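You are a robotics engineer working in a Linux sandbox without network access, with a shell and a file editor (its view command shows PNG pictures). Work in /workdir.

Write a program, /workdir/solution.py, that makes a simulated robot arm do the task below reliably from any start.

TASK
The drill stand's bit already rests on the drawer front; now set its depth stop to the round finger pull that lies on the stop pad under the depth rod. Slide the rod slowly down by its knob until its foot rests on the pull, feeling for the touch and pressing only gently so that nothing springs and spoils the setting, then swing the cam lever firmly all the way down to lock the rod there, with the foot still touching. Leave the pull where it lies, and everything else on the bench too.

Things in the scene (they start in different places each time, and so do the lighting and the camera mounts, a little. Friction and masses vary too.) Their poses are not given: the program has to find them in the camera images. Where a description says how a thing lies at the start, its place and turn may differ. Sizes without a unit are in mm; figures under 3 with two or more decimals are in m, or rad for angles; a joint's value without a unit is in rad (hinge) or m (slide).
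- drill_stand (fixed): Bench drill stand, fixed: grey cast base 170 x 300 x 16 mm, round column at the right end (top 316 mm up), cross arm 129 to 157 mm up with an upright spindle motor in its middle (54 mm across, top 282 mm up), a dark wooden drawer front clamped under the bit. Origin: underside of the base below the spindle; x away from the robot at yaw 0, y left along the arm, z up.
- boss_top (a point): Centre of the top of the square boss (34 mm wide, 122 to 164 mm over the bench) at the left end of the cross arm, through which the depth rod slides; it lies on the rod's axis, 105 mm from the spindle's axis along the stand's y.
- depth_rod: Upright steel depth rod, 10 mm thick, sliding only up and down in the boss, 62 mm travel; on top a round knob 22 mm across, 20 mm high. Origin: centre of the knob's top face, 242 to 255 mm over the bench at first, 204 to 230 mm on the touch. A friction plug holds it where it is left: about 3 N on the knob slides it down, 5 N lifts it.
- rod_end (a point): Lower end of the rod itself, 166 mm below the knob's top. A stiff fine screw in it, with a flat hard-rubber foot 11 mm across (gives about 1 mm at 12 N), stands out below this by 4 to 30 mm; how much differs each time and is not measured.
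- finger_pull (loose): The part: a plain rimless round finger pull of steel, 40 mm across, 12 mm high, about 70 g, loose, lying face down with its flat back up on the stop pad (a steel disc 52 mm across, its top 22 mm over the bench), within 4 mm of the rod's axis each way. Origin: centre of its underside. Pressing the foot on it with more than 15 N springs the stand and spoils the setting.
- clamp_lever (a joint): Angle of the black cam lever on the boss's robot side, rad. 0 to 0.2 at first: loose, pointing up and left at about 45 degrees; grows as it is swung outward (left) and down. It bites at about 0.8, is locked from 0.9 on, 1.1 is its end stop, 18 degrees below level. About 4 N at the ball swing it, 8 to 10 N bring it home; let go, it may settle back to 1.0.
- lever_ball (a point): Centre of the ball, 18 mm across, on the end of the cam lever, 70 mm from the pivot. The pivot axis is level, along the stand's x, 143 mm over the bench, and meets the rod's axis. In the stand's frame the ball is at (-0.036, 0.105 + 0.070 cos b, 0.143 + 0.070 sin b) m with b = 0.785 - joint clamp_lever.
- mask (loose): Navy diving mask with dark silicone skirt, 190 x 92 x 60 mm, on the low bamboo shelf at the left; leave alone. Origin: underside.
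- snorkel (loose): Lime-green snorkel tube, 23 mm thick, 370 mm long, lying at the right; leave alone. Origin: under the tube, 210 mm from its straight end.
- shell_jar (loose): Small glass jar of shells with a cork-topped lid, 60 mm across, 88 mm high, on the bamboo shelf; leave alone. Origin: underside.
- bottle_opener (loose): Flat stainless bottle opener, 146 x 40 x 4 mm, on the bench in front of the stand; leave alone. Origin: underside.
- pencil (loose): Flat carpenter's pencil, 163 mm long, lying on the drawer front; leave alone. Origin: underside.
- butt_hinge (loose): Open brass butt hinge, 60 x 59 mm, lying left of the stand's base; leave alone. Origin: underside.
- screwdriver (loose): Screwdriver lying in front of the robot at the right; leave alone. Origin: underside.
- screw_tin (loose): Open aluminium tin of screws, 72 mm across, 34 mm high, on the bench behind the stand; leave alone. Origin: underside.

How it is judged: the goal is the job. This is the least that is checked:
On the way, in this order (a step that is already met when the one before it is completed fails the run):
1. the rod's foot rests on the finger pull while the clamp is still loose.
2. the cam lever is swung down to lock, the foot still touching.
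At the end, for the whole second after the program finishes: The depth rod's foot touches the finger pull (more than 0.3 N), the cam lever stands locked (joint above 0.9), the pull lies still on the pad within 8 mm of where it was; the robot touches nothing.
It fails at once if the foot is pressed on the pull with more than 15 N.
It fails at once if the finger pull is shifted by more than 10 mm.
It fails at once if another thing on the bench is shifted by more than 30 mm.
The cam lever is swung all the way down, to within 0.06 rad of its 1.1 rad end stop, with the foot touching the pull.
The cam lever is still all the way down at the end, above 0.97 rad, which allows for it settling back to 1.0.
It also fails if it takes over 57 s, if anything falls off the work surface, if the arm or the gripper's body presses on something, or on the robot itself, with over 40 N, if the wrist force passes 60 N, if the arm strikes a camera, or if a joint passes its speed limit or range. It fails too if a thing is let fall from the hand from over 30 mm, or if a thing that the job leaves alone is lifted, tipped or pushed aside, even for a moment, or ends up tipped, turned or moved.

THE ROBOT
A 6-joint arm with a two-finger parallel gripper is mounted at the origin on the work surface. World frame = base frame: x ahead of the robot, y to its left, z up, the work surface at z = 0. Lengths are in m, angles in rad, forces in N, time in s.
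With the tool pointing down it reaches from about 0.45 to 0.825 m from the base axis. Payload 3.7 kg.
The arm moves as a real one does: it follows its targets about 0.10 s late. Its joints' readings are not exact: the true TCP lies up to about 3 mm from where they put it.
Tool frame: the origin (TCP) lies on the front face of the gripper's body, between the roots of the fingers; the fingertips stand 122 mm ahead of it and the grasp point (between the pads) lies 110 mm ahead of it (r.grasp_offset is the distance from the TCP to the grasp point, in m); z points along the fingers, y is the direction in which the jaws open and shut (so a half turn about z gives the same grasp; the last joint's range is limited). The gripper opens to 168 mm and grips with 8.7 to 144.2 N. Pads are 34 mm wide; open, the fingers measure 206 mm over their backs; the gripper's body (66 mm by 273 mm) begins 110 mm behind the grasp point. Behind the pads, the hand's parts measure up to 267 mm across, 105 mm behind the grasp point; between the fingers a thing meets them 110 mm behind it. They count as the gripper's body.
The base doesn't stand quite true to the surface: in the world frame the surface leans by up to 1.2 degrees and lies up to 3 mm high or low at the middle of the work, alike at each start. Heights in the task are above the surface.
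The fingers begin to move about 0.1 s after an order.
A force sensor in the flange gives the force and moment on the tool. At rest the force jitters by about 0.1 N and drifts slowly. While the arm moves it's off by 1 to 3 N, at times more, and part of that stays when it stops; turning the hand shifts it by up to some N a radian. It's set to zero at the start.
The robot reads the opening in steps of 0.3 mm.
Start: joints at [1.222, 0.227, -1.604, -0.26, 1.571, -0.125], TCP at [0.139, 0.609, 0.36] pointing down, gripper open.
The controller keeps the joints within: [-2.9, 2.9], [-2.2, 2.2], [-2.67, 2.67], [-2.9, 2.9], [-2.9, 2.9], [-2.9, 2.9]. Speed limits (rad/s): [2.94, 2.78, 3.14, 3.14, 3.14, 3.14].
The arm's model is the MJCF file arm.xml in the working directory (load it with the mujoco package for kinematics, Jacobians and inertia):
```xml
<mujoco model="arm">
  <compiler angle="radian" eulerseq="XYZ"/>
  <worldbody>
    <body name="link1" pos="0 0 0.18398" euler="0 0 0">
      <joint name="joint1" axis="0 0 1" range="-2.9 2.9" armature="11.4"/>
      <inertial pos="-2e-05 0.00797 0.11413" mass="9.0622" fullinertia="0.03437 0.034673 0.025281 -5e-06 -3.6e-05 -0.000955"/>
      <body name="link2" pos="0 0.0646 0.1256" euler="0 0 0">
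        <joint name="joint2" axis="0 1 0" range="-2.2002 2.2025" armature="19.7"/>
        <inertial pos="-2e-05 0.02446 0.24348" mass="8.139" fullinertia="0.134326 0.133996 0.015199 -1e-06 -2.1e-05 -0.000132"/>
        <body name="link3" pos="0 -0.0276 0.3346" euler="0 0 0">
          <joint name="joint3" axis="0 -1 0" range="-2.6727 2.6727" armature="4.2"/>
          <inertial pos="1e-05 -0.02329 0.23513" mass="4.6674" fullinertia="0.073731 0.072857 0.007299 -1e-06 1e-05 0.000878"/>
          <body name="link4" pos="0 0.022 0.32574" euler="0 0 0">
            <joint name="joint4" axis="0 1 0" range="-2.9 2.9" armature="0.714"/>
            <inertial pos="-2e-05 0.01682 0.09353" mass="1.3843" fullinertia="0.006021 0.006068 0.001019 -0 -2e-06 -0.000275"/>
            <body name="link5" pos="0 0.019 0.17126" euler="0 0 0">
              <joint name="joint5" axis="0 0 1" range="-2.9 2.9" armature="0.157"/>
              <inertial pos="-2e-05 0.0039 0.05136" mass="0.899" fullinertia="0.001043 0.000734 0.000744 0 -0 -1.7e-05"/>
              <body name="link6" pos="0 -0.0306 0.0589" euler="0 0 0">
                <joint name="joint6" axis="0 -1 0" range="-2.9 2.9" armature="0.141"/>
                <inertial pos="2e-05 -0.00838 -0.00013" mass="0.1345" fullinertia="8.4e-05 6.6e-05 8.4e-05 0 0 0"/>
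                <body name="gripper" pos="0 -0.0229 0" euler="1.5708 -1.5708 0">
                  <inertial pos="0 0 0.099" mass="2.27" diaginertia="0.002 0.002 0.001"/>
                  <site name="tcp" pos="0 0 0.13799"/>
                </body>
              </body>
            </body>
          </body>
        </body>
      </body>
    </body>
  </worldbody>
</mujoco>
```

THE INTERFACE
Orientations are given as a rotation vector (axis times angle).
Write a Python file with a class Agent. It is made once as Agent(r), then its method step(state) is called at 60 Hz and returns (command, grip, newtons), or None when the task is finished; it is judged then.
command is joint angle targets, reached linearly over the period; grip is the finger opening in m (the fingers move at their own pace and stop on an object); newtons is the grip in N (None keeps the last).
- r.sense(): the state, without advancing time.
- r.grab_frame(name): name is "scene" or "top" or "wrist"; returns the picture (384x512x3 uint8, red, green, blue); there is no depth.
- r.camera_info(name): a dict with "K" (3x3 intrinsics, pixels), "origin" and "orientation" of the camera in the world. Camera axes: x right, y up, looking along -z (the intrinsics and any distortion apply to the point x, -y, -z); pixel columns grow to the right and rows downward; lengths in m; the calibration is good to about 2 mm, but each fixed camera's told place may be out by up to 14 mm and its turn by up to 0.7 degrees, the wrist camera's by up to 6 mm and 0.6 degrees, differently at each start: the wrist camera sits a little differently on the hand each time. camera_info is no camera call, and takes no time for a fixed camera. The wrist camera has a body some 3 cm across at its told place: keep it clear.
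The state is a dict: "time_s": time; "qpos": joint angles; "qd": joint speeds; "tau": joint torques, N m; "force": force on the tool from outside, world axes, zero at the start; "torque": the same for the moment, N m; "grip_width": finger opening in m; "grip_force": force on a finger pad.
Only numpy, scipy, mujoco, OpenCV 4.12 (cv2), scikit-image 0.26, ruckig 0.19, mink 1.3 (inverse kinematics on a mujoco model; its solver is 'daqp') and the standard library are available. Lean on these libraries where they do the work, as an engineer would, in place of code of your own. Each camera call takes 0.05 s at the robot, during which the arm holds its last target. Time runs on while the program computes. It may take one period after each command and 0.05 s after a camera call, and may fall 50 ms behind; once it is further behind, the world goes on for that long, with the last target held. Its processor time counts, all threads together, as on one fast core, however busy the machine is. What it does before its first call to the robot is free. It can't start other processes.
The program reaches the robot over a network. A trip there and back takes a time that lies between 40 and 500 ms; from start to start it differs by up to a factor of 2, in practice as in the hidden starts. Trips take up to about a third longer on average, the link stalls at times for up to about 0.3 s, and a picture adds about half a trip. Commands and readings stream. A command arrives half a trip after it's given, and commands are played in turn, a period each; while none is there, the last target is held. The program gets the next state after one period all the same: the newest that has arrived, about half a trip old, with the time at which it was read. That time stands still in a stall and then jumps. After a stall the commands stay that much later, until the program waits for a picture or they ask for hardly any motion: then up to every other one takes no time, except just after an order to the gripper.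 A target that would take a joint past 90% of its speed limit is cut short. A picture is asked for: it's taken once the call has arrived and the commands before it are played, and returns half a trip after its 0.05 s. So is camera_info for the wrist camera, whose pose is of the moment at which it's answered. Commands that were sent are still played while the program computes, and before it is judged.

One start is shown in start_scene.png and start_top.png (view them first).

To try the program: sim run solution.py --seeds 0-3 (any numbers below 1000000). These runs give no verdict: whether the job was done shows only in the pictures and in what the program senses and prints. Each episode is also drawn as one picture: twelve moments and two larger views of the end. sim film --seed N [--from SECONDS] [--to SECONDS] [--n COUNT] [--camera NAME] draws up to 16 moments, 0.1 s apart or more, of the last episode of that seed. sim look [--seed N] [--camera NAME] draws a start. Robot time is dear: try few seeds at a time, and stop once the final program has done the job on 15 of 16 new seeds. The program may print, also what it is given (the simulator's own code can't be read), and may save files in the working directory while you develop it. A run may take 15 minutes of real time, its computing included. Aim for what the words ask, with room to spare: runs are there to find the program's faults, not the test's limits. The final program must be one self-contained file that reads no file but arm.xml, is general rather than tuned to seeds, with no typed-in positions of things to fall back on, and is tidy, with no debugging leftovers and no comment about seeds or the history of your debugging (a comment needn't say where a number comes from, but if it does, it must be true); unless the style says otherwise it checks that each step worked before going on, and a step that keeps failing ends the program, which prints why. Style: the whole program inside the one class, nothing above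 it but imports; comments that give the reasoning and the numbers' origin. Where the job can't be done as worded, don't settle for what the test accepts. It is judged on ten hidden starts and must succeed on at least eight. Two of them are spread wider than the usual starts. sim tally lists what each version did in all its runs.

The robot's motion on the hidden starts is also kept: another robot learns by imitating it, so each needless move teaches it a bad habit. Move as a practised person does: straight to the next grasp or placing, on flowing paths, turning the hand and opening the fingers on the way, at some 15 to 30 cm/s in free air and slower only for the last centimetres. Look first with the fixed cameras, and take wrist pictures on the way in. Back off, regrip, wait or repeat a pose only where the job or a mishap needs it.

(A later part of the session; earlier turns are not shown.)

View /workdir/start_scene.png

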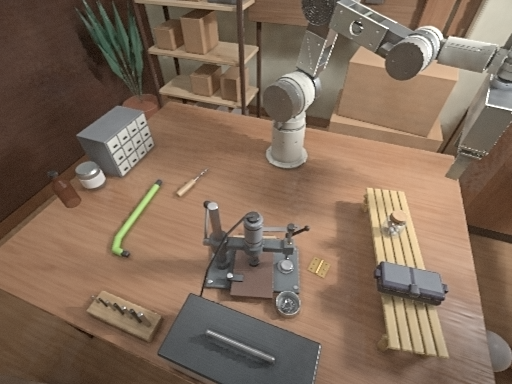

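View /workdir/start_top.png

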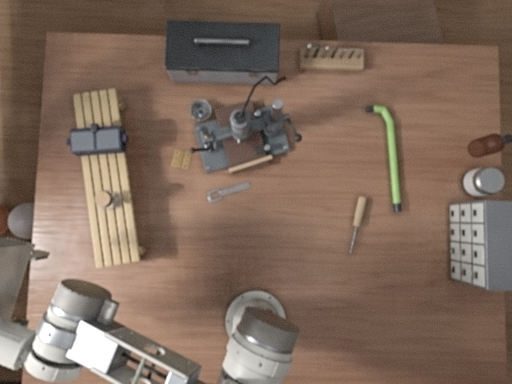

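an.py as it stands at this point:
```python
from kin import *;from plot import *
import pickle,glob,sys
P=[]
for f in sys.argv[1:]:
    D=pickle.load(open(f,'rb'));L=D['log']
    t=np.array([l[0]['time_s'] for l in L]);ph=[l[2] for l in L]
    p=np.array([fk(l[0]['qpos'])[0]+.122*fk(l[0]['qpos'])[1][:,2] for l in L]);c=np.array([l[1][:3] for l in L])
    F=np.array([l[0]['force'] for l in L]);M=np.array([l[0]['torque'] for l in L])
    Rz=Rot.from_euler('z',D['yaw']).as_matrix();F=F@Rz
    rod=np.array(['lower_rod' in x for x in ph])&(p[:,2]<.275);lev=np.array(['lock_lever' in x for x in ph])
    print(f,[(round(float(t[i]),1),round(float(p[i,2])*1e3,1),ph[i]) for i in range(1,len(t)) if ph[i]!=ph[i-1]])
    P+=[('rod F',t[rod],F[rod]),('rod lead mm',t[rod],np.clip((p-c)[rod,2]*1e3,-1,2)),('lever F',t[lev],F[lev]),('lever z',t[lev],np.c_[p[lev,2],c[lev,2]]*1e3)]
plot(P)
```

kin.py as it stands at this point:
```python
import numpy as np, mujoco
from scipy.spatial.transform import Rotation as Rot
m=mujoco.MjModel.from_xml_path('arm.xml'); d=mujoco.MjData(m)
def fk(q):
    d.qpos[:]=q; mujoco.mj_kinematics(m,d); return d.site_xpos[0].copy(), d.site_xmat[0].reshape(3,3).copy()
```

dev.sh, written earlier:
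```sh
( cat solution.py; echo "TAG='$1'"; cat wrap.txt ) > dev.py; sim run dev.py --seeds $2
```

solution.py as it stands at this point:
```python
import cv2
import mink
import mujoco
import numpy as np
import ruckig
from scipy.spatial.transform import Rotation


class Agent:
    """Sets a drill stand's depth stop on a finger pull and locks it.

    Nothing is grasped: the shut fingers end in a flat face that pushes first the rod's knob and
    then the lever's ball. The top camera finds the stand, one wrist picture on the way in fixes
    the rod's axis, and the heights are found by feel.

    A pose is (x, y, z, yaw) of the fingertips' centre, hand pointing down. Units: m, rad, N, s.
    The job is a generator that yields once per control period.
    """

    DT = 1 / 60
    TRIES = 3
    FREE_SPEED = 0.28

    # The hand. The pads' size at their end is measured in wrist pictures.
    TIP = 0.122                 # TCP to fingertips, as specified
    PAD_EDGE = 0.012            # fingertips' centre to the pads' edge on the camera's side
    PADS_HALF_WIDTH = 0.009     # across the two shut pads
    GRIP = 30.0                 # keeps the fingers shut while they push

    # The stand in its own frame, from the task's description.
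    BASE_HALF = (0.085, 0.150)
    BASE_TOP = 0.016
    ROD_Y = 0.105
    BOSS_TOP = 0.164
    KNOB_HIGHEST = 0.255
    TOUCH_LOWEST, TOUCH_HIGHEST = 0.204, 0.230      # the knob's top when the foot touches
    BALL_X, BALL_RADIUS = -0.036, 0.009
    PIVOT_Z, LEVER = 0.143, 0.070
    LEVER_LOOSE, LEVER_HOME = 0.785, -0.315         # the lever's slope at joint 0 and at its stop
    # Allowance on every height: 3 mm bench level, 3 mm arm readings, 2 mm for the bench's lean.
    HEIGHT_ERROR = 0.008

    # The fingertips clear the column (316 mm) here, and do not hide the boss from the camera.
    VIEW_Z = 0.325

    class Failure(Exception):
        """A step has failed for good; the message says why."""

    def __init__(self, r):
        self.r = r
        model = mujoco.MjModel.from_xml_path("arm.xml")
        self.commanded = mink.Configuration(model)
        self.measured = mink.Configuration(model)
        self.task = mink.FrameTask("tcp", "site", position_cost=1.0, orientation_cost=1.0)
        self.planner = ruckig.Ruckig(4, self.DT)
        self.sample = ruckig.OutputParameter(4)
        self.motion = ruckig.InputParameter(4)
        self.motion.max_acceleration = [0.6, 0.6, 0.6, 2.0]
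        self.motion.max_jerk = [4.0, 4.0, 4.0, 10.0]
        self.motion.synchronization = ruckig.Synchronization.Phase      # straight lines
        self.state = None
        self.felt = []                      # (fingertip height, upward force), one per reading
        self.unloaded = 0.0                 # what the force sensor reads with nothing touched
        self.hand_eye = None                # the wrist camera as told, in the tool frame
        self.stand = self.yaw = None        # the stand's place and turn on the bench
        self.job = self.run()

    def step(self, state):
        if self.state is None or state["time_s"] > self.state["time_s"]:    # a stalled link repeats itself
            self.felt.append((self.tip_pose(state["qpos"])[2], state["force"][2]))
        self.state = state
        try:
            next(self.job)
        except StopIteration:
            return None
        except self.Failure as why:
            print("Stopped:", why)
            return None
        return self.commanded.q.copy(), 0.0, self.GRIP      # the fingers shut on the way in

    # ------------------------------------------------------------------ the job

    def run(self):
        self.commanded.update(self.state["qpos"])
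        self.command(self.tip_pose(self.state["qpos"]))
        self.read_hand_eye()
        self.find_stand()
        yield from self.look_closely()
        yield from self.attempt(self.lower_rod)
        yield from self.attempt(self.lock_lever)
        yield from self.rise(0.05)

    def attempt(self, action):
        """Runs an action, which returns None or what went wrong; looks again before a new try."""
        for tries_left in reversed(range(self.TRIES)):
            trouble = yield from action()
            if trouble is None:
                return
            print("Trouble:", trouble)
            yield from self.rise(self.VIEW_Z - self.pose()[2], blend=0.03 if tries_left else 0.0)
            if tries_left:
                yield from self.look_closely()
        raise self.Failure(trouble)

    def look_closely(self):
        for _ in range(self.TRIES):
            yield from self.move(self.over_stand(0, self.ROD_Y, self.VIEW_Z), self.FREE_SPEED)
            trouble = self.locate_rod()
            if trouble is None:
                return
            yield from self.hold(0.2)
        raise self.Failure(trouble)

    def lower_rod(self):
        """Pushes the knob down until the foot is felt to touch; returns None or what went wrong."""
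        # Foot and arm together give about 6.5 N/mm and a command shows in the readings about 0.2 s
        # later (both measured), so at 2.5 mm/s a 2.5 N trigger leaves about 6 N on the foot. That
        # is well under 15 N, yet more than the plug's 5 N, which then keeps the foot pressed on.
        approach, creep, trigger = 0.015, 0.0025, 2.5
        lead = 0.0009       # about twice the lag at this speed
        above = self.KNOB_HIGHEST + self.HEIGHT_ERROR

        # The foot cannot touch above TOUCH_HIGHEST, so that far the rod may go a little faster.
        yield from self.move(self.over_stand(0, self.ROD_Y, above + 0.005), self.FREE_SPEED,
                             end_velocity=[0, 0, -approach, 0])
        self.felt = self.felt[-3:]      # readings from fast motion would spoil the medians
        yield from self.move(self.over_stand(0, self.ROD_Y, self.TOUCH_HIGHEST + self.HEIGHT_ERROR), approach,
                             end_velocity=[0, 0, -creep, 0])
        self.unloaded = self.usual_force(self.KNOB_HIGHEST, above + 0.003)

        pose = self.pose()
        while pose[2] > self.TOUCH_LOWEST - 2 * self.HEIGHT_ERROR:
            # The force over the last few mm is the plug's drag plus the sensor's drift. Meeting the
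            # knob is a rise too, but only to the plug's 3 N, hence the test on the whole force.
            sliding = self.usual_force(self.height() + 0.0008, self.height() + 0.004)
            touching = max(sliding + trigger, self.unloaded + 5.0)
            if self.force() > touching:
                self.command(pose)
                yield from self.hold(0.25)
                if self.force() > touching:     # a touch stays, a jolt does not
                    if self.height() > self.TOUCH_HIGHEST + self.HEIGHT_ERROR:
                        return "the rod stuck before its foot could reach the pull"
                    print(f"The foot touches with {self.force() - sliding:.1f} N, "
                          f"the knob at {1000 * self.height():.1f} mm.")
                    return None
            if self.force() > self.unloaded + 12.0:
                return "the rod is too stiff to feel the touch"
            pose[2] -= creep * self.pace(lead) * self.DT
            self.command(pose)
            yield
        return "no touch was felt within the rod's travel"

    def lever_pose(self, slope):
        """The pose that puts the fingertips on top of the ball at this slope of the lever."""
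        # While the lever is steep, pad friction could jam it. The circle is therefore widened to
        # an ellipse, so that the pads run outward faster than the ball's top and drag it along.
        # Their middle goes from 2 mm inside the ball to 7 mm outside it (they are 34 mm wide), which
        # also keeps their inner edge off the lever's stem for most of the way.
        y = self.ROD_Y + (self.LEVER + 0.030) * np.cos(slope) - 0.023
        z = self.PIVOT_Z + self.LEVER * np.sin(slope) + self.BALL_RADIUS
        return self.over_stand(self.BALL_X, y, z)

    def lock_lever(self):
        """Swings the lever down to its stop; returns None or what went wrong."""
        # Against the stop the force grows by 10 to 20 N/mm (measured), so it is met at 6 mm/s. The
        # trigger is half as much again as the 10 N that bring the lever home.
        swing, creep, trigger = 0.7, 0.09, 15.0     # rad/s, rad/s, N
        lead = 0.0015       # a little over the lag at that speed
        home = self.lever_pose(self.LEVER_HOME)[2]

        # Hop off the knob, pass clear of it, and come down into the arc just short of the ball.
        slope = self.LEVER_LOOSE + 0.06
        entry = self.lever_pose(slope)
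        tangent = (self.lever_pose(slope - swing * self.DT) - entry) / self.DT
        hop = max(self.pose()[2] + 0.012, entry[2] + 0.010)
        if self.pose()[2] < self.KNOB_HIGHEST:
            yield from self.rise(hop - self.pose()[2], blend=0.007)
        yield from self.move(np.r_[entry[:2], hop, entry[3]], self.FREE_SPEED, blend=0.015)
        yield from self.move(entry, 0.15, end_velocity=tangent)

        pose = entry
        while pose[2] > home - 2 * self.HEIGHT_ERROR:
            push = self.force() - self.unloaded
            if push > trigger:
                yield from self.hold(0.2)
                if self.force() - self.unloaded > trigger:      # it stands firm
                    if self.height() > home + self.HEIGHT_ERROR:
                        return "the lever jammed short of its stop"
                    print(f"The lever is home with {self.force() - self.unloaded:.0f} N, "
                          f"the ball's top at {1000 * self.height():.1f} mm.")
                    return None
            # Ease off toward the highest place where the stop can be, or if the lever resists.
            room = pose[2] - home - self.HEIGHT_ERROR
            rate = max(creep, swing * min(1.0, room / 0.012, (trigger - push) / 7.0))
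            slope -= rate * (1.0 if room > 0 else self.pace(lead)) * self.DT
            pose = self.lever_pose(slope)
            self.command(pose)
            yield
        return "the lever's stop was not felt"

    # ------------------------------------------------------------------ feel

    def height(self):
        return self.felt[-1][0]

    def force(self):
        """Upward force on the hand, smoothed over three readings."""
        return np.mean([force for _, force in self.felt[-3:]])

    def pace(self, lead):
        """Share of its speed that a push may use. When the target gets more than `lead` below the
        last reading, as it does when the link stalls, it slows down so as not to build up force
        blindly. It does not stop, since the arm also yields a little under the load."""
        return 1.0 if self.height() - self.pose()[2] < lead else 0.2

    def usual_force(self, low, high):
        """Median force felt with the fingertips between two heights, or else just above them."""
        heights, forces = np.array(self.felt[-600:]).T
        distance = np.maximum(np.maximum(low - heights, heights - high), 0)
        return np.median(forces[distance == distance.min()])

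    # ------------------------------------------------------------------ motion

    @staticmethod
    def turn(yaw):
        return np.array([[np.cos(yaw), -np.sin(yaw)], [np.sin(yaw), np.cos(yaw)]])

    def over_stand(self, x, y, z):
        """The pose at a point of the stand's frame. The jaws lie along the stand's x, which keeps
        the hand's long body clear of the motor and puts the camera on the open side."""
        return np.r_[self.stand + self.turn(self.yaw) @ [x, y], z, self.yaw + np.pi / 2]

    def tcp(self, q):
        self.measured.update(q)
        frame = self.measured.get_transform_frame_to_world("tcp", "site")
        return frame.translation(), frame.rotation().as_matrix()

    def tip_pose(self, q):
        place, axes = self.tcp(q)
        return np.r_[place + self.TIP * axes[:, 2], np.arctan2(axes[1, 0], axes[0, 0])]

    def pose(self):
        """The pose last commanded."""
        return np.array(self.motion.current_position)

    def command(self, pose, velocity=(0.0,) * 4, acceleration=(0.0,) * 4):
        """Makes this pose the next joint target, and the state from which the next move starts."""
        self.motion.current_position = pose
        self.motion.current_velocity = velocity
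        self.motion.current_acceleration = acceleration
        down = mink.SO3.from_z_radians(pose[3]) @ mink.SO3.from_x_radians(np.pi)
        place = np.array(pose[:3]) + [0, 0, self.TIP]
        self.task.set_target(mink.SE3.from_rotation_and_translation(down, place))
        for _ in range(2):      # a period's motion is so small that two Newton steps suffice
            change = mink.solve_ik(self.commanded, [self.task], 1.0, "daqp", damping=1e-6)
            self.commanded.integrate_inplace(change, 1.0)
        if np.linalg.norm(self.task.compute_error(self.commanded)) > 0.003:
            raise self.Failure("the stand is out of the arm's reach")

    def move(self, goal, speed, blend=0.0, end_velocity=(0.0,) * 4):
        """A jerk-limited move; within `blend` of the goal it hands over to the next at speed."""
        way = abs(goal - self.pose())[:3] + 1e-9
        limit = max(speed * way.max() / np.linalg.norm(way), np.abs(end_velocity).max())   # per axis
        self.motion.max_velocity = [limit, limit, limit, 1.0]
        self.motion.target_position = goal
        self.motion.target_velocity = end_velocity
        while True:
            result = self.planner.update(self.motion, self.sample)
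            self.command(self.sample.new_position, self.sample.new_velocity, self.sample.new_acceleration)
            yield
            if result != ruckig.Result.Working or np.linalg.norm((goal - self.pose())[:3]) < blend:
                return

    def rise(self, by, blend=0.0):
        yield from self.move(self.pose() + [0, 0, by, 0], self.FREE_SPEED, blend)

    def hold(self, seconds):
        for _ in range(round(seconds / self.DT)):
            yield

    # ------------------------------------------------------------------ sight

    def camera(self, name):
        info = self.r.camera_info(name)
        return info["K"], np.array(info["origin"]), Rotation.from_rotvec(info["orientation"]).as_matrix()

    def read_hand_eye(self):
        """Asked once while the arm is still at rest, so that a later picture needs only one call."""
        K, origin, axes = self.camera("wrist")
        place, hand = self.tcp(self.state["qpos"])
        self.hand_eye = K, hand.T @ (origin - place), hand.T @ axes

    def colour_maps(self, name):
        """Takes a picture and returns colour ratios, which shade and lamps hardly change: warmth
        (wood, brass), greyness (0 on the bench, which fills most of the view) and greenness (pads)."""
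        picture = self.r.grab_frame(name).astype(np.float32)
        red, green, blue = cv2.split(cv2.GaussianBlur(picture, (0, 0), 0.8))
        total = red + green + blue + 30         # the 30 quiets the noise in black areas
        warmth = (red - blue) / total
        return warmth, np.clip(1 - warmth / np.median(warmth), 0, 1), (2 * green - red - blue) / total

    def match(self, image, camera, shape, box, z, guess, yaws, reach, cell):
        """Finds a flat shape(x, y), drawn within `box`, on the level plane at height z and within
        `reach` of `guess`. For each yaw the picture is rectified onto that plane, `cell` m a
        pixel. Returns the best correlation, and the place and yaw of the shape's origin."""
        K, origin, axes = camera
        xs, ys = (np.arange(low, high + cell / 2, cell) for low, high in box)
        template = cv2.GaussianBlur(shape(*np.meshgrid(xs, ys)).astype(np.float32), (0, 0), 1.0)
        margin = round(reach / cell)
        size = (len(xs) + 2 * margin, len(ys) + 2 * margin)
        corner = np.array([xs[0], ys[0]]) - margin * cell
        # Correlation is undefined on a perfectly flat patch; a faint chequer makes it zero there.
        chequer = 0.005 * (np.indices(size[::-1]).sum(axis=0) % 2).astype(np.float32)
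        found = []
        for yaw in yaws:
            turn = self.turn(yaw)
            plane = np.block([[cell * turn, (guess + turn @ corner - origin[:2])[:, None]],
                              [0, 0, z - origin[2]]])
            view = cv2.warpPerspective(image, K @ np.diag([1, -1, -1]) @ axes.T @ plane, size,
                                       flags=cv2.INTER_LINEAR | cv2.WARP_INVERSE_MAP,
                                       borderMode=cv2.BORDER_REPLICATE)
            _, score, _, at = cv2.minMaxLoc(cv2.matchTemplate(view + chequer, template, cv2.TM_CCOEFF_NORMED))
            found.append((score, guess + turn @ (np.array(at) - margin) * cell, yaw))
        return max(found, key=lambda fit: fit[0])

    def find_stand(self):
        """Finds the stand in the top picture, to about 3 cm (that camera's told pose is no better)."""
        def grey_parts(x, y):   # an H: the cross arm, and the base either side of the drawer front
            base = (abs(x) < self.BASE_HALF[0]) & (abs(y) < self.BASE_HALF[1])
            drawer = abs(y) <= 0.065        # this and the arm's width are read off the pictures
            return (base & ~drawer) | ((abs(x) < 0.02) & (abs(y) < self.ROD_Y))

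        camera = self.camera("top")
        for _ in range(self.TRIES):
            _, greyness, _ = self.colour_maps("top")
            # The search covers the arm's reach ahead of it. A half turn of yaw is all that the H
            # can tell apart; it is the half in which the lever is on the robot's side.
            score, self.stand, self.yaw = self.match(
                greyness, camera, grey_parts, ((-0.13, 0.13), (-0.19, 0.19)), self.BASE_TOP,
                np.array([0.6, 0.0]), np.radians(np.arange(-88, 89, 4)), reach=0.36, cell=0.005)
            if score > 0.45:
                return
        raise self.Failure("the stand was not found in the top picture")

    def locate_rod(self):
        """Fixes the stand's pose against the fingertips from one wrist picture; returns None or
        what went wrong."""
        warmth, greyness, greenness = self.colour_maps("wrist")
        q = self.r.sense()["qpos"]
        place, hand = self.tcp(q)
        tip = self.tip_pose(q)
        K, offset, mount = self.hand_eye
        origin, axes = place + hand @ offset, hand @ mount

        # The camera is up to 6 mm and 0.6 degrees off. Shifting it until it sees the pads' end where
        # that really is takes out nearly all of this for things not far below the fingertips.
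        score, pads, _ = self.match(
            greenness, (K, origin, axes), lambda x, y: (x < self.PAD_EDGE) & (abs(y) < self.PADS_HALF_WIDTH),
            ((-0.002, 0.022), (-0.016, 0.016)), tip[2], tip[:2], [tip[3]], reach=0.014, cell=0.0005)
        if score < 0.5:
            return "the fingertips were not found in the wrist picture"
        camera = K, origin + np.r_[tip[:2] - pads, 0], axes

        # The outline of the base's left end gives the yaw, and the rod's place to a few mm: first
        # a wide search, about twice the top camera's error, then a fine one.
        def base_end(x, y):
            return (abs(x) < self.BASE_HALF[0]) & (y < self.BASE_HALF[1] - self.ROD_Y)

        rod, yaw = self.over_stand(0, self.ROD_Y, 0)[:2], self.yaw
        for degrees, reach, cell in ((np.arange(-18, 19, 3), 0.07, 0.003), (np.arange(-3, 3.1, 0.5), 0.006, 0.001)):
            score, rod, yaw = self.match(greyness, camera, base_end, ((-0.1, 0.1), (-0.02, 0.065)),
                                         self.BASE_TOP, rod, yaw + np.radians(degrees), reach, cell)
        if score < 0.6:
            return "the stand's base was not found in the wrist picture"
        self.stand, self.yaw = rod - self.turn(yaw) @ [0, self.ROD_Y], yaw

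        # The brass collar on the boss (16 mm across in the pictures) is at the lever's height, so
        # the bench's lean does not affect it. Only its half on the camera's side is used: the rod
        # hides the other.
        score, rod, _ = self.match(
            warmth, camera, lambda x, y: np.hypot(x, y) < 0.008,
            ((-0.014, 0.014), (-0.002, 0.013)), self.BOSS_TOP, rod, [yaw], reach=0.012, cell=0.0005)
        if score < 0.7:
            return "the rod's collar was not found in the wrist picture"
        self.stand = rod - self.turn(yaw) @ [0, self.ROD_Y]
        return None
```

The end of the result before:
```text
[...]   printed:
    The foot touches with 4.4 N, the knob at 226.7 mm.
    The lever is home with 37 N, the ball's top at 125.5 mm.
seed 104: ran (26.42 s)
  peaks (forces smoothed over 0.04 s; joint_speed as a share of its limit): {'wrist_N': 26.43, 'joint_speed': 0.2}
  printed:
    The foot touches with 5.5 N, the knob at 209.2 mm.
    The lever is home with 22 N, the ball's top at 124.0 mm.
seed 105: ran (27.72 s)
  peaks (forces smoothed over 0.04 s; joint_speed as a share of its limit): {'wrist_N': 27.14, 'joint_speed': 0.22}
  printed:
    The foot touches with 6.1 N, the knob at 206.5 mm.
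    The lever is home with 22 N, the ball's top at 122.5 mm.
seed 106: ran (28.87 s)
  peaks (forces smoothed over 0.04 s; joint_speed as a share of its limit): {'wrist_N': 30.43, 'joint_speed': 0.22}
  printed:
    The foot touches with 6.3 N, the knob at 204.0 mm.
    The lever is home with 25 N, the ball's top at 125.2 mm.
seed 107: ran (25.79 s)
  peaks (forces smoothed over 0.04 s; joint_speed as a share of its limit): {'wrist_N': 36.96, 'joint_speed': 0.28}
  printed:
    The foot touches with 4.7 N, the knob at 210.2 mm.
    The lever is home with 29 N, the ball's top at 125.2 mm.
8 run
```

```bash
cd /workdir; python - <<'E'
s=open('solution.py').read()
def rep(a,b):
    global s
    assert s.count(a)==1,a
    s=s.replace(a,b)
rep("""        # Against the stop the force grows by 10 to 20 N/mm (measured), so it is met at 6 mm/s. The
        # trigger is half as much again as the 10 N that bring the lever home.
        swing, creep, trigger = 0.7, 0.09, 15.0     # rad/s, rad/s, N
        lead = 0.0015       # a little over the lag at that speed
""","""        # Against the stop the force grows by 10 to 20 N/mm (measured) and the wrist may take 60 N,
        # so the stop is met at 4 mm/s. The trigger is well over the 10 N that bring the lever home.
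        swing, creep, trigger = 0.7, 0.06, 14.0     # rad/s, rad/s, N
        lead = 0.0011       # a little over the lag at that speed
""")
rep("""            # Ease off toward the highest place where the stop can be, or if the lever resists.
            room = pose[2] - home - self.HEIGHT_ERROR
            rate = max(creep, swing * min(1.0, room / 0.012, (trigger - push) / 7.0))
            slope -= rate * (1.0 if room > 0 else self.pace(lead)) * self.DT
""","""            # Ease off toward the highest place where the stop can be, and as the lever resists
            # with more than the 7 N that it takes to swing it briskly.
            room = pose[2] - home - self.HEIGHT_ERROR
            ease = np.clip((10.0 - push) / 3.0, 0.25, 1.0)
            if room > 0:
                slope -= max(creep, swing * min(ease, room / 0.012)) * self.DT
            else:
                slope -= creep * min(ease, self.pace(lead)) * self.DT
""")
rep("""        \"\"\"Median force felt with the fingertips between two heights, or else just above them.\"\"\"""","""        \"\"\"Median force felt with the fingertips between two heights, or else nearest to them.\"\"\"""")
open('solution.py','w').write(s)
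E
bash dev.sh d 103 | grep -v -e drawn -e match; bash dev.sh d 11| grep -v -e drawn -e match;  python an.py data/d_* >/dev/null
```

View /tmp/c.png

```text
seed 103: ran (20.44 s)
  peaks (forces smoothed over 0.04 s; joint_speed as a share of its limit): {'wrist_N': 33.95, 'joint_speed': 0.29}
  printed:
    The foot touches with 4.4 N, the knob at 226.7 mm.
    The lever is home with 24 N, the ball's top at 125.8 mm.
    data/d_33326.pkl
1 run
seed 11: ran (25.37 s)
  peaks (forces smoothed over 0.04 s; joint_speed as a share of its limit): {'wrist_N': 18.58, 'joint_speed': 0.21}
  printed:
    The foot touches with 5.9 N, the knob at 220.2 mm.
    The lever is home with 15 N, the ball's top at 131.1 mm.
    data/d_31767.pkl
1 run
```

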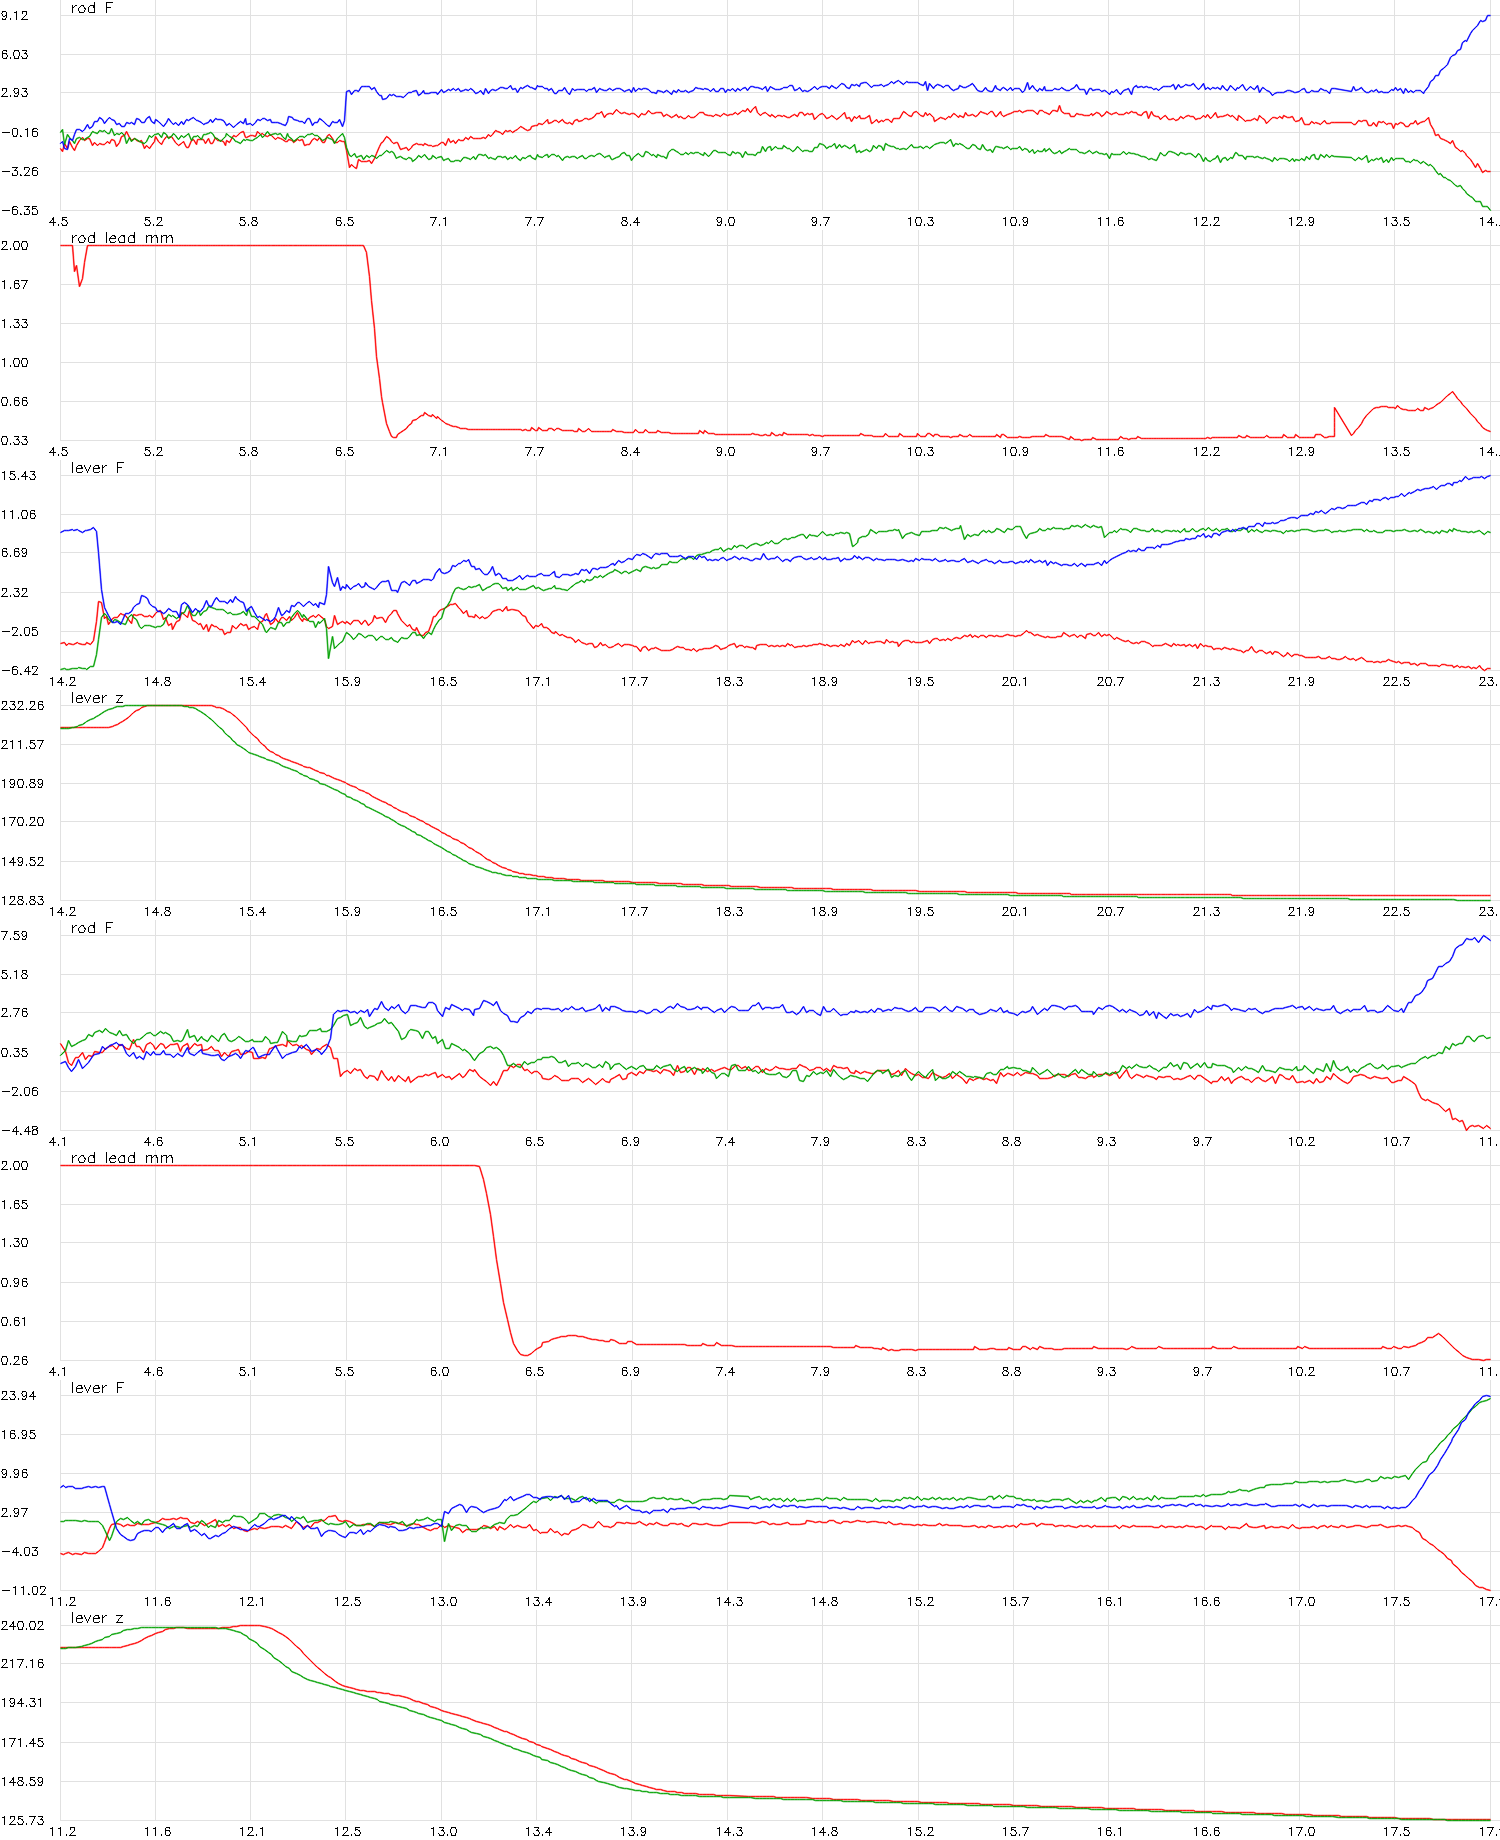

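```bash
cd /workdir; cat > t5.py <<'E'
from kin import *;import pickle,cv2
np.set_printoptions(precision=2,suppress=True,linewidth=160)
I=[]
for f in ['data/c_31767.pkl','data/d_31767.pkl']:
    D=pickle.load(open(f,'rb'));L=D['log'];print(D['stand']*1e3,D['yaw'])
    Rz=Rot.from_euler('z',D['yaw']).as_matrix()
    p=(np.array([fk(l[0]['qpos'])[0]+.122*fk(l[0]['qpos'])[1][:,2] for l in L])-np.r_[D['stand'],0])@Rz*1e3
    c=(np.array([l[1][:3] for l in L])-np.r_[D['stand'],0])@Rz*1e3
    F=np.array([l[0]['force'] for l in L])@Rz;M=np.array([l[0]['torque'] for l in L])@Rz
    ii=[i for i,l in enumerate(L) if 'lock_lever' in l[2] and p[i,2]<150]
    for i in ii[::14]:print(p[i],c[i],F[i:i+5].mean(0),M[i:i+5].mean(0),L[i][0]['grip_width'])
    I.append(np.hstack([D['pics'][1][1][100:300,170:370,::-1],D['pics'][-1][1][120:320,170:370,::-1],cv2.resize(D['pics'][-2][1][130:280,170:320,::-1],(200,200))]))
cv2.imwrite('/tmp/c.png',cv2.resize(np.vstack(I),None,fx=3,fy=3,interpolation=cv2.INTER_CUBIC))
E
python t5.py
```

View /tmp/c.png

```text
[ 551.73 -140.  ] -0.8377580409572781
[-36.28 182.62 149.71] [-36.   181.35 144.05] [-0.34  2.54  4.41] [ 0.68 -0.16  0.  ] 0.000334
[-36.85 181.78 142.45] [-36.   180.64 140.48] [-1.71  2.43  4.19] [ 0.86  0.3  -0.01] 0.000334
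[-36.53 180.99 140.03] [-36.   180.24 138.91] [-3.08  2.31  4.21] [ 0.83  0.63 -0.01] 0.000334
[-36.19 180.29 138.49] [-36.   179.82 137.47] [-2.84  3.08  4.13] [ 0.82  0.65 -0.02] 0.000334
[-36.   179.71 137.02] [-36.   179.36 136.04] [-2.53  3.    4.33] [ 0.85  0.55 -0.01] 0.000334
[-35.91 179.18 135.61] [-36.   178.86 134.61] [-2.16  2.74  4.16] [ 0.86  0.42 -0.01] 0.000334
[-35.88 178.64 134.18] [-36.   178.32 133.19] [-1.72  2.73  4.08] [ 0.85  0.3  -0.01] 0.000334
[-35.89 178.07 132.75] [-36.   177.74 131.78] [-1.57  2.79  4.42] [ 0.86  0.23 -0.01] 0.000334
[-35.9  177.52 131.4 ] [-36.   177.11 130.37] [-1.71  3.85  4.61] [ 1.04  0.19 -0.  ] 0.000334
[-35.9  177.   130.06] [-36.   176.44 128.98] [-1.64  5.16  4.56] [ 1.51  0.14 -0.  ] 0.000334
[-35.92 176.6  128.85] [-36.   175.73 127.6 ] [-0.81  6.88  4.52] [ 1.9  -0.   -0.01] 0.000334
[-35.95 175.97 127.51] [-36.   174.97 126.23] [-1.07  7.04  4.16] [ 1.98  0.   -0.01] 0.000334
[-35.84 175.81 126.77] [-36.   174.41 125.25] [-2.79  7.04 10.64] [ 1.94  0.6  -0.03] 0.000334
[-35.75 175.87 126.63] [-36.   174.3  125.06] [-3.65  6.45 13.02] [ 1.77  0.9  -0.05] 0.000334
[ 543.69 -154.19] -0.8290313946973066
[-36.29 182.61 149.65] [-36.   181.35 144.05] [0.15 3.14 4.54] [ 0.93 -0.28 -0.02] 0.000334
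[-36.88 181.81 142.3 ] [-36.   180.64 140.48] [-1.38  2.81  4.12] [ 1.04  0.19 -0.01] 0.000334
[-36.57 181.02 140.04] [-36.   180.29 139.11] [-2.89  2.85  4.27] [1.05 0.57 0.01] 0.000334
[-36.35 180.68 138.97] [-36.   180.02 138.15] [-3.76  4.32  5.25] [ 1.24  0.91 -0.03] 0.000334
[-36.24 180.54 138.21] [-36.   179.74 137.19] [-4.03  4.96  6.38] [ 1.34  0.99 -0.07] 0.000334
[-36.23 180.39 137.38] [-36.   179.43 136.24] [-3.98  5.95  6.23] [ 1.69  0.99 -0.08] 0.000334
[-36.23 180.23 136.55] [-36.   179.14 135.39] [-3.9   7.08  5.98] [ 2.    0.97 -0.08] 0.000334
[-36.25 180.1  135.84] [-36.   178.9  134.71] [-3.75  7.66  6.11] [ 2.18  0.88 -0.08] 0.000334
[-36.26 179.98 135.23] [-36.   178.67 134.09] [-3.74  8.51  6.1 ] [ 2.34  0.82 -0.08] 0.000334
[-36.27 179.87 134.73] [-36.   178.47 133.58] [-3.69  8.75  6.06] [ 2.48  0.76 -0.07] 0.000334
[-36.26 179.68 134.21] [-36.   178.27 133.06] [-3.29  8.92  6.08] [ 2.48  0.72 -0.07] 0.000334
[-36.25 179.53 133.77] [-36.   178.09 132.61] [-3.18  8.77  5.81] [ 2.4   0.63 -0.06] 0.000334
[-36.24 179.37 133.35] [-36.   177.92 132.2 ] [-3.03  9.41  5.84] [ 2.63  0.65 -0.07] 0.000334
[-36.23 179.19 132.93] [-36.   177.75 131.8 ] [-2.63  9.03  5.78] [ 2.59  0.62 -0.07] 0.000334
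[-36.23 179.08 132.56] [-36.   177.57 131.4 ] [-2.43  9.2   5.66] [ 2.59  0.57 -0.07] 0.000334
[-36.2  178.9  132.19] [-36.   177.42 131.05] [-2.63  9.45  5.48] [ 2.67  0.57 -0.07] 0.000334
[-36.21 178.79 131.86] [-36.   177.26 130.7 ] [-2.45  9.63  5.46] [ 2.78  0.53 -0.07] 0.000334
[-36.15 178.69 131.64] [-36.   177.15 130.46] [-3.36  9.27  6.97] [ 2.67  0.69 -0.08] 0.000334
[-36.13 178.72 131.58] [-36.   177.06 130.28] [-3.59  9.16  7.81] [ 2.62  0.74 -0.07] 0.000334
[-36.1  178.73 131.53] [-36.   176.98 130.09] [-3.83  9.31  8.66] [ 2.62  0.85 -0.08] 0.000334
[-36.07 178.75 131.47] [-36.   176.89 129.91] [-4.19  9.26  9.5 ] [ 2.6   0.94 -0.08] 0.000334
[-36.04 178.77 131.42] [-36.   176.8  129.72] [-4.64  9.1  10.38] [ 2.58  1.04 -0.08] 0.000334
[-36.01 178.78 131.36] [-36.   176.71 129.53] [-5.06  9.19 11.29] [ 2.56  1.13 -0.09] 0.000334
[-35.98 178.8  131.31] [-36.   176.62 129.35] [-5.19  9.26 12.18] [ 2.53  1.23 -0.09] 0.000334
[-35.95 178.81 131.26] [-36.   176.53 129.16] [-5.5   9.19 13.07] [ 2.5   1.32 -0.09] 0.000334
[-35.92 178.83 131.21] [-36.   176.44 128.98] [-5.91  9.   14.  ] [ 2.48  1.42 -0.1 ] 0.000334
[-35.88 178.84 131.16] [-36.   176.36 128.83] [-6.15  9.08 15.08] [ 2.45  1.52 -0.1 ] 0.000334
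```

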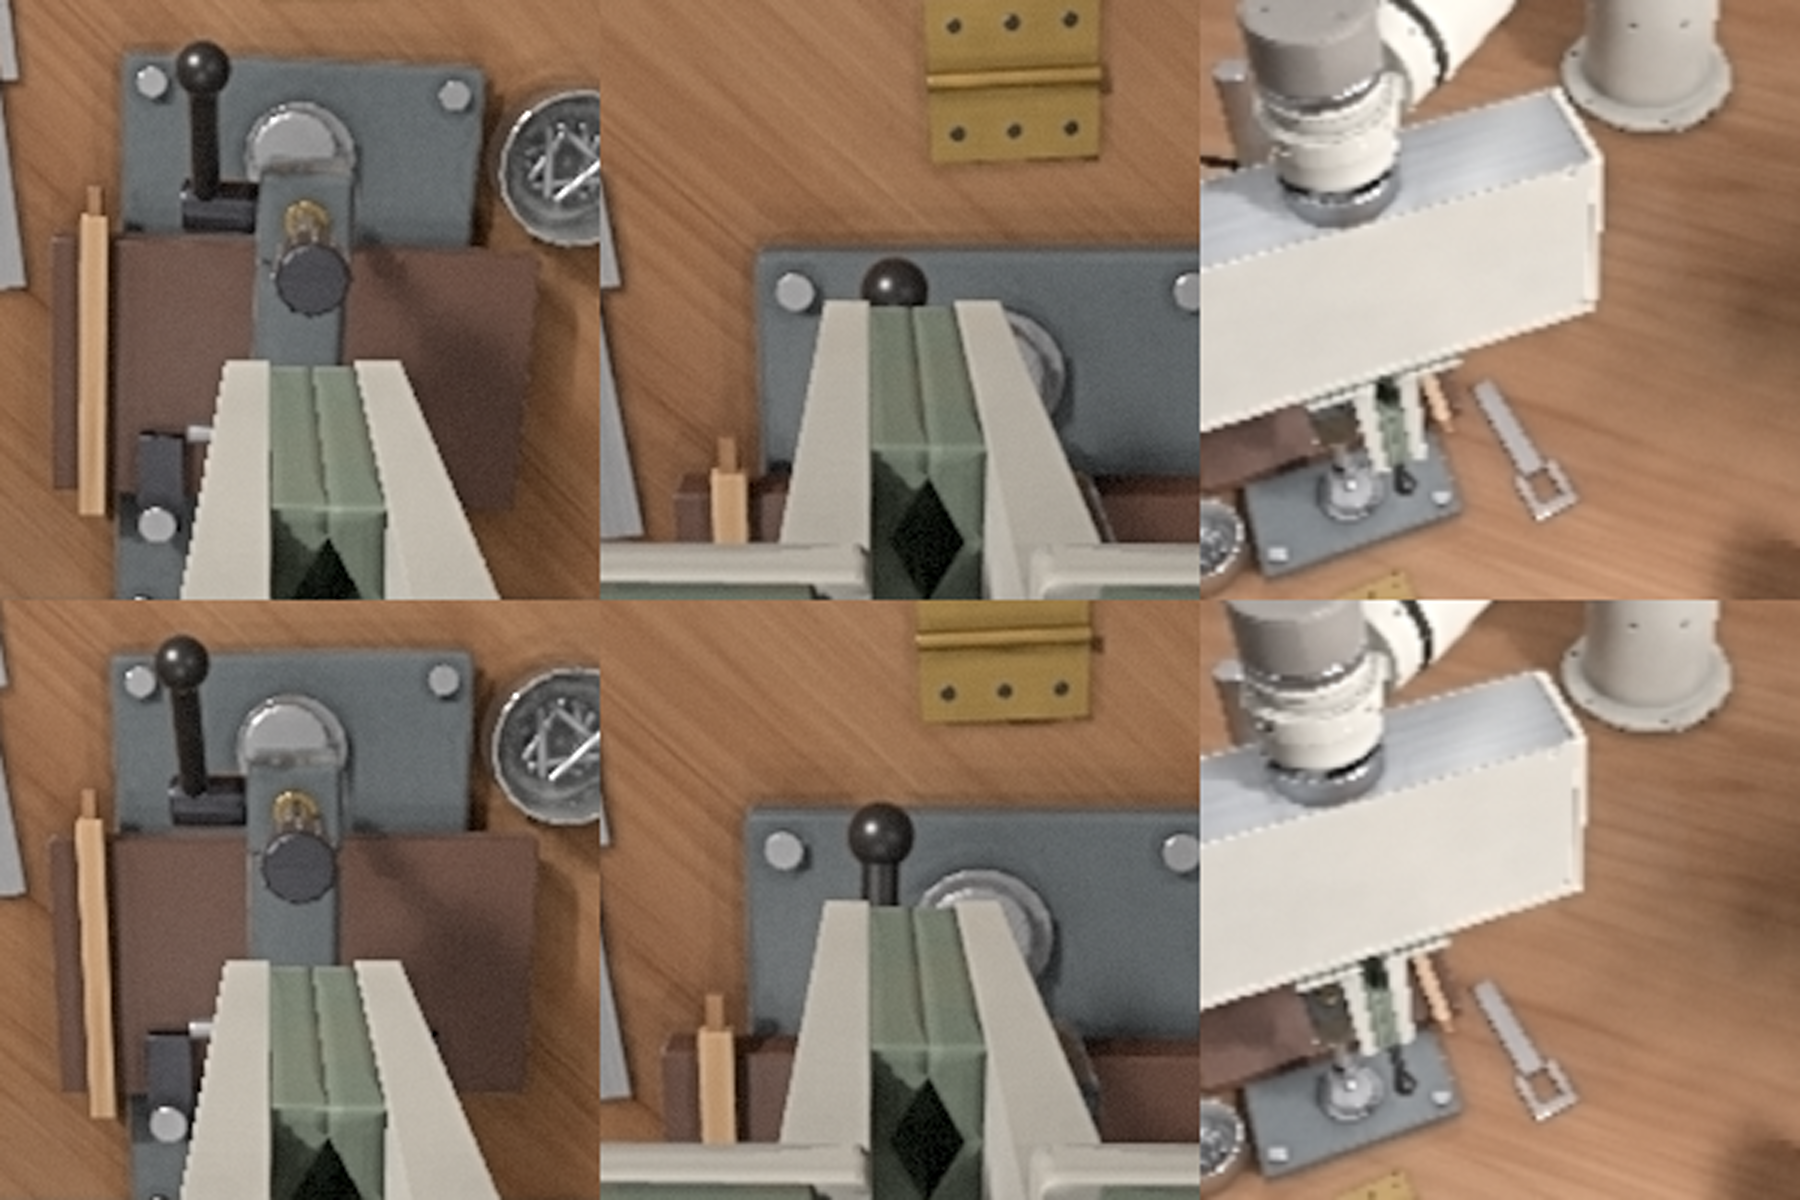

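```bash
cd /workdir; cat > t6.py <<'E'
import pickle,glob,numpy as np,solution,cv2
class A(solution.Agent):
    def match(s,*a,**k):
        s.last=a; return super().match(*a,**k)
rows=[]
for f in sorted(glob.glob('data/[abcd]*_*')):
    D=pickle.load(open(f,'rb'))
    class R:
        def grab_frame(s,n): return D['pics'][0 if n=='top' else 1][1]
        def camera_info(s,n): return D['info'][n]
        def sense(s): return D['pics'][1][2]
    a=A(R());a.state=D['log'][0][0];a.read_hand_eye();a.find_stand();a.locate_rod()
    w,cam,shape,box,z,rod,yaws=a.last
    im=D['pics'][1][1];r,g,b=cv2.split(cv2.GaussianBlur(im.astype('f4'),(0,0),.8));S=r+g+b+30
    out=[]
    for m_,bx in ((w,box),((g-b)/S,box),(w,((-.014,.014),(-.002,.016))),((g-b)/S,((-.014,.014),(-.002,.016)))):
        s1,p1,_=a.match(m_,cam,shape,bx,z,rod,yaws,.007,.0005)
        s2,p2,_=a.match(m_,cam,shape,bx,z,rod+a.turn(yaws[0])@[0,-.013],yaws,.005,.0005)
        out.append('%.2f %-11s rival %.2f'%(s1,(a.turn(yaws[0]).T@(p1-rod)*1e3).round(1)+0,s2))
    print(f[5:13],' | '.join(out))
    K,o,ax=cam;v=K@np.diag([1,-1,-1])@ax.T@(np.r_[rod,z]-o);u,v=(v[:2]/v[2]).astype(int)
    c=lambda x:x[v-22:v+34,u-22:u+22]
    U=lambda x,lo,hi:np.dstack([np.clip((x-lo)/(hi-lo)*255,0,255).astype('u1')]*3)
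    rows.append(np.vstack([c(im)[...,::-1],U(c(w),-.05,.25),U(c((g-b)/S),-.02,.15)]))
cv2.imwrite('/tmp/c.png',cv2.resize(np.hstack(rows),None,fx=3.7,fy=3.7,interpolation=cv2.INTER_CUBIC))
E
python t6.py
```

View /tmp/c.png

```text
a_31006. 0.95 [1.5 3.5]   rival 0.54 | 0.95 [1.5 3.5]   rival 0.38 | 0.95 [1.5 3. ]   rival 0.36 | 0.95 [1.5 3. ]   rival 0.17
a_33838. 0.96 [1.5 2. ]   rival 0.35 | 0.95 [1.5 2. ]   rival 0.17 | 0.96 [1.5 2. ]   rival 0.32 | 0.96 [1.5 2. ]   rival 0.14
bv_32830 0.95 [-0.5  3. ] rival 0.03 | 0.95 [-0.5  3. ] rival -0.05 | 0.96 [-0.5  2.5] rival 0.01 | 0.95 [-0.5  3. ] rival -0.08
bv_34146 0.96 [0.5 2. ]   rival 0.04 | 0.95 [0.5 2. ]   rival -0.10 | 0.96 [0.5 2. ]   rival 0.03 | 0.95 [0.5 2. ]   rival -0.11
c_31767. 0.96 [-3.5  1.5] rival 0.11 | 0.95 [-3.5  2. ] rival -0.07 | 0.96 [-3.5  1.5] rival 0.11 | 0.95 [-3.5  1.5] rival -0.08
c_32688. 0.96 [-1.  3.]   rival 0.23 | 0.96 [-0.5  3. ] rival 0.11 | 0.96 [-1.  3.]   rival 0.17 | 0.96 [-0.5  3. ] rival 0.05
c_32938. 0.95 [1.5 1.5]   rival 0.26 | 0.95 [2. 2.]     rival 0.12 | 0.96 [1.5 1.5]   rival 0.24 | 0.95 [2. 2.]     rival 0.10
c_34508. 0.96 [-0.5  1. ] rival 0.25 | 0.95 [-0.5  1.5] rival 0.14 | 0.96 [-0.5  1. ] rival 0.25 | 0.95 [-0.5  1.5] rival 0.14
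c_35001. 0.96 [-0.5  2. ] rival 0.29 | 0.96 [-0.5  2. ] rival 0.13 | 0.96 [-0.5  2. ] rival 0.20 | 0.96 [-0.5  2. ] rival 0.10
c_35256. 0.96 [-0.5  3. ] rival 0.20 | 0.95 [-0.5  3. ] rival 0.02 | 0.96 [-0.5  3. ] rival 0.15 | 0.96 [-0.5  3. ] rival -0.03
d_31767. 0.96 [-4.  2.]   rival -0.00 | 0.95 [-4.  2.]   rival -0.20 | 0.95 [-4.  2.]   rival -0.01 | 0.95 [-4.  2.]   rival -0.20
d_33326. 0.96 [1.  1.5]   rival 0.54 | 0.95 [1.  1.5]   rival 0.47 | 0.96 [1.  1.5]   rival 0.38 | 0.96 [1.  1.5]   rival 0.28
```

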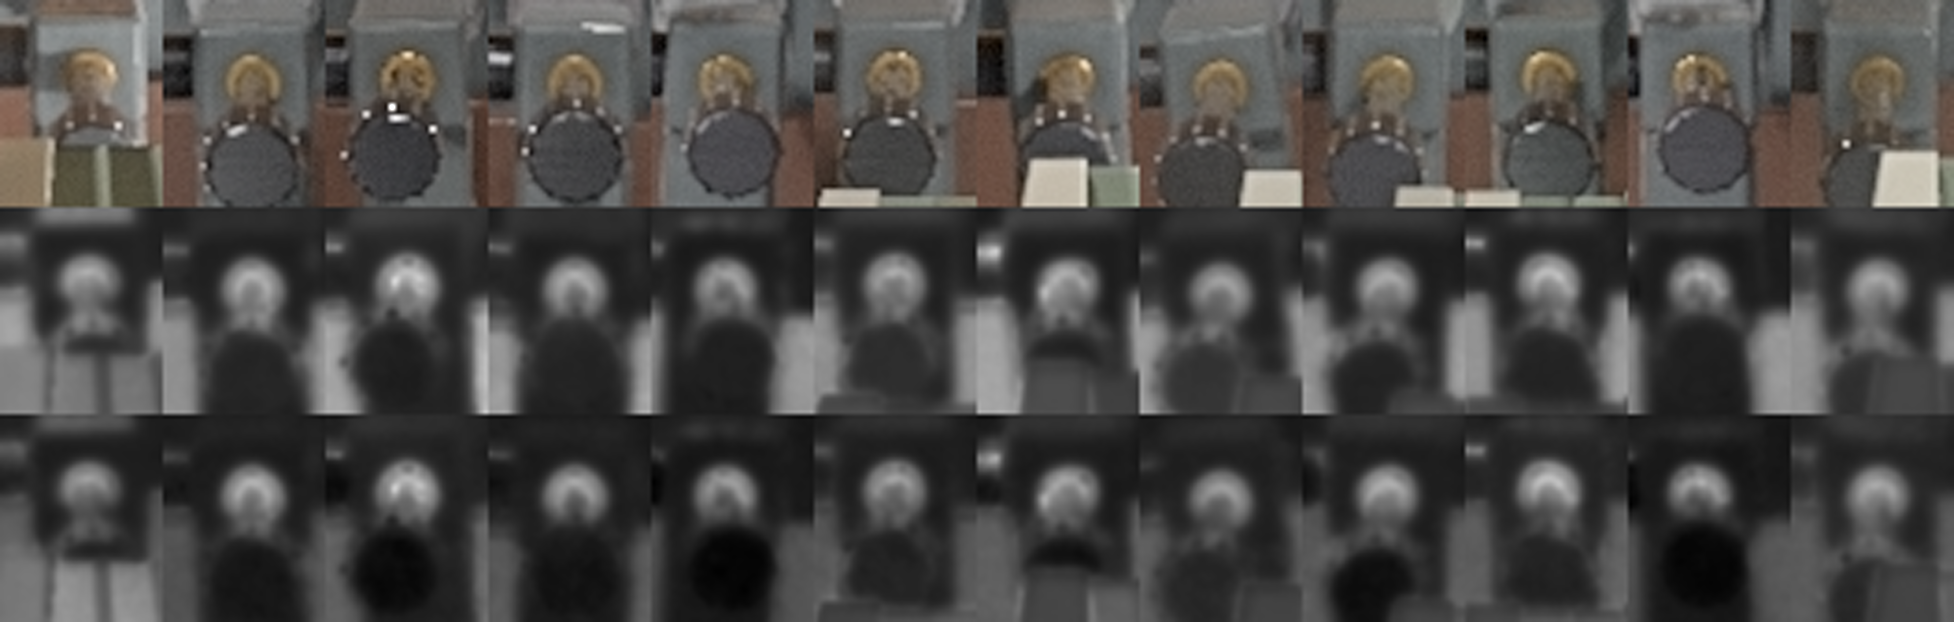

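```bash
cd /workdir; cat > t7.py <<'E'
from kin import *;import pickle,glob
for f in sorted(glob.glob('data/[bcd]*_*')):
    D=pickle.load(open(f,'rb'));L=D['log'];st=D['pics'][1][2]
    i=[k for k,l in enumerate(L) if 'lower_rod' in l[2]][0]
    p,R=fk(st['qpos']);print(f,'sense t %.2f'%st['time_s'],'before %.2f after %.2f'%(L[i][0]['time_s'],L[i+1][0]['time_s']),'tip - target mm',((p+.122*R[:,2]-L[i-1][1][:3])*1e3).round(1))
E
python t7.py
```

```text
data/bv_32830.pkl sense t 3.36 before 3.24 after 3.38 tip - target mm [-0.4 -0.5 -0. ]
data/bv_34146.pkl sense t 4.08 before 3.96 after 4.09 tip - target mm [-0.6 -0.6  0.1]
data/c_31767.pkl sense t 3.81 before 3.67 after 3.83 tip - target mm [-0.4  0.1  0.9]
data/c_32688.pkl sense t 3.24 before 3.12 after 3.25 tip - target mm [-0.4 -0.1  0. ]
data/c_32938.pkl sense t 3.22 before 2.93 after 3.23 tip - target mm [-0.2  0.4  0.2]
data/c_34508.pkl sense t 3.85 before 3.72 after 3.87 tip - target mm [-0.6 -0.5  0.1]
data/c_35001.pkl sense t 3.12 before 3.01 after 3.14 tip - target mm [-0.3 -0.5 -0.1]
data/c_35256.pkl sense t 3.36 before 3.14 after 3.38 tip - target mm [-0.5  0.4 -0.8]
data/d_31767.pkl sense t 3.83 before 3.69 after 3.84 tip - target mm [-0.4  0.1  0.9]
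data/d_33326.pkl sense t 3.42 before 3.31 after 3.44 tip - target mm [-0.4 -0.4 -0. ]
```

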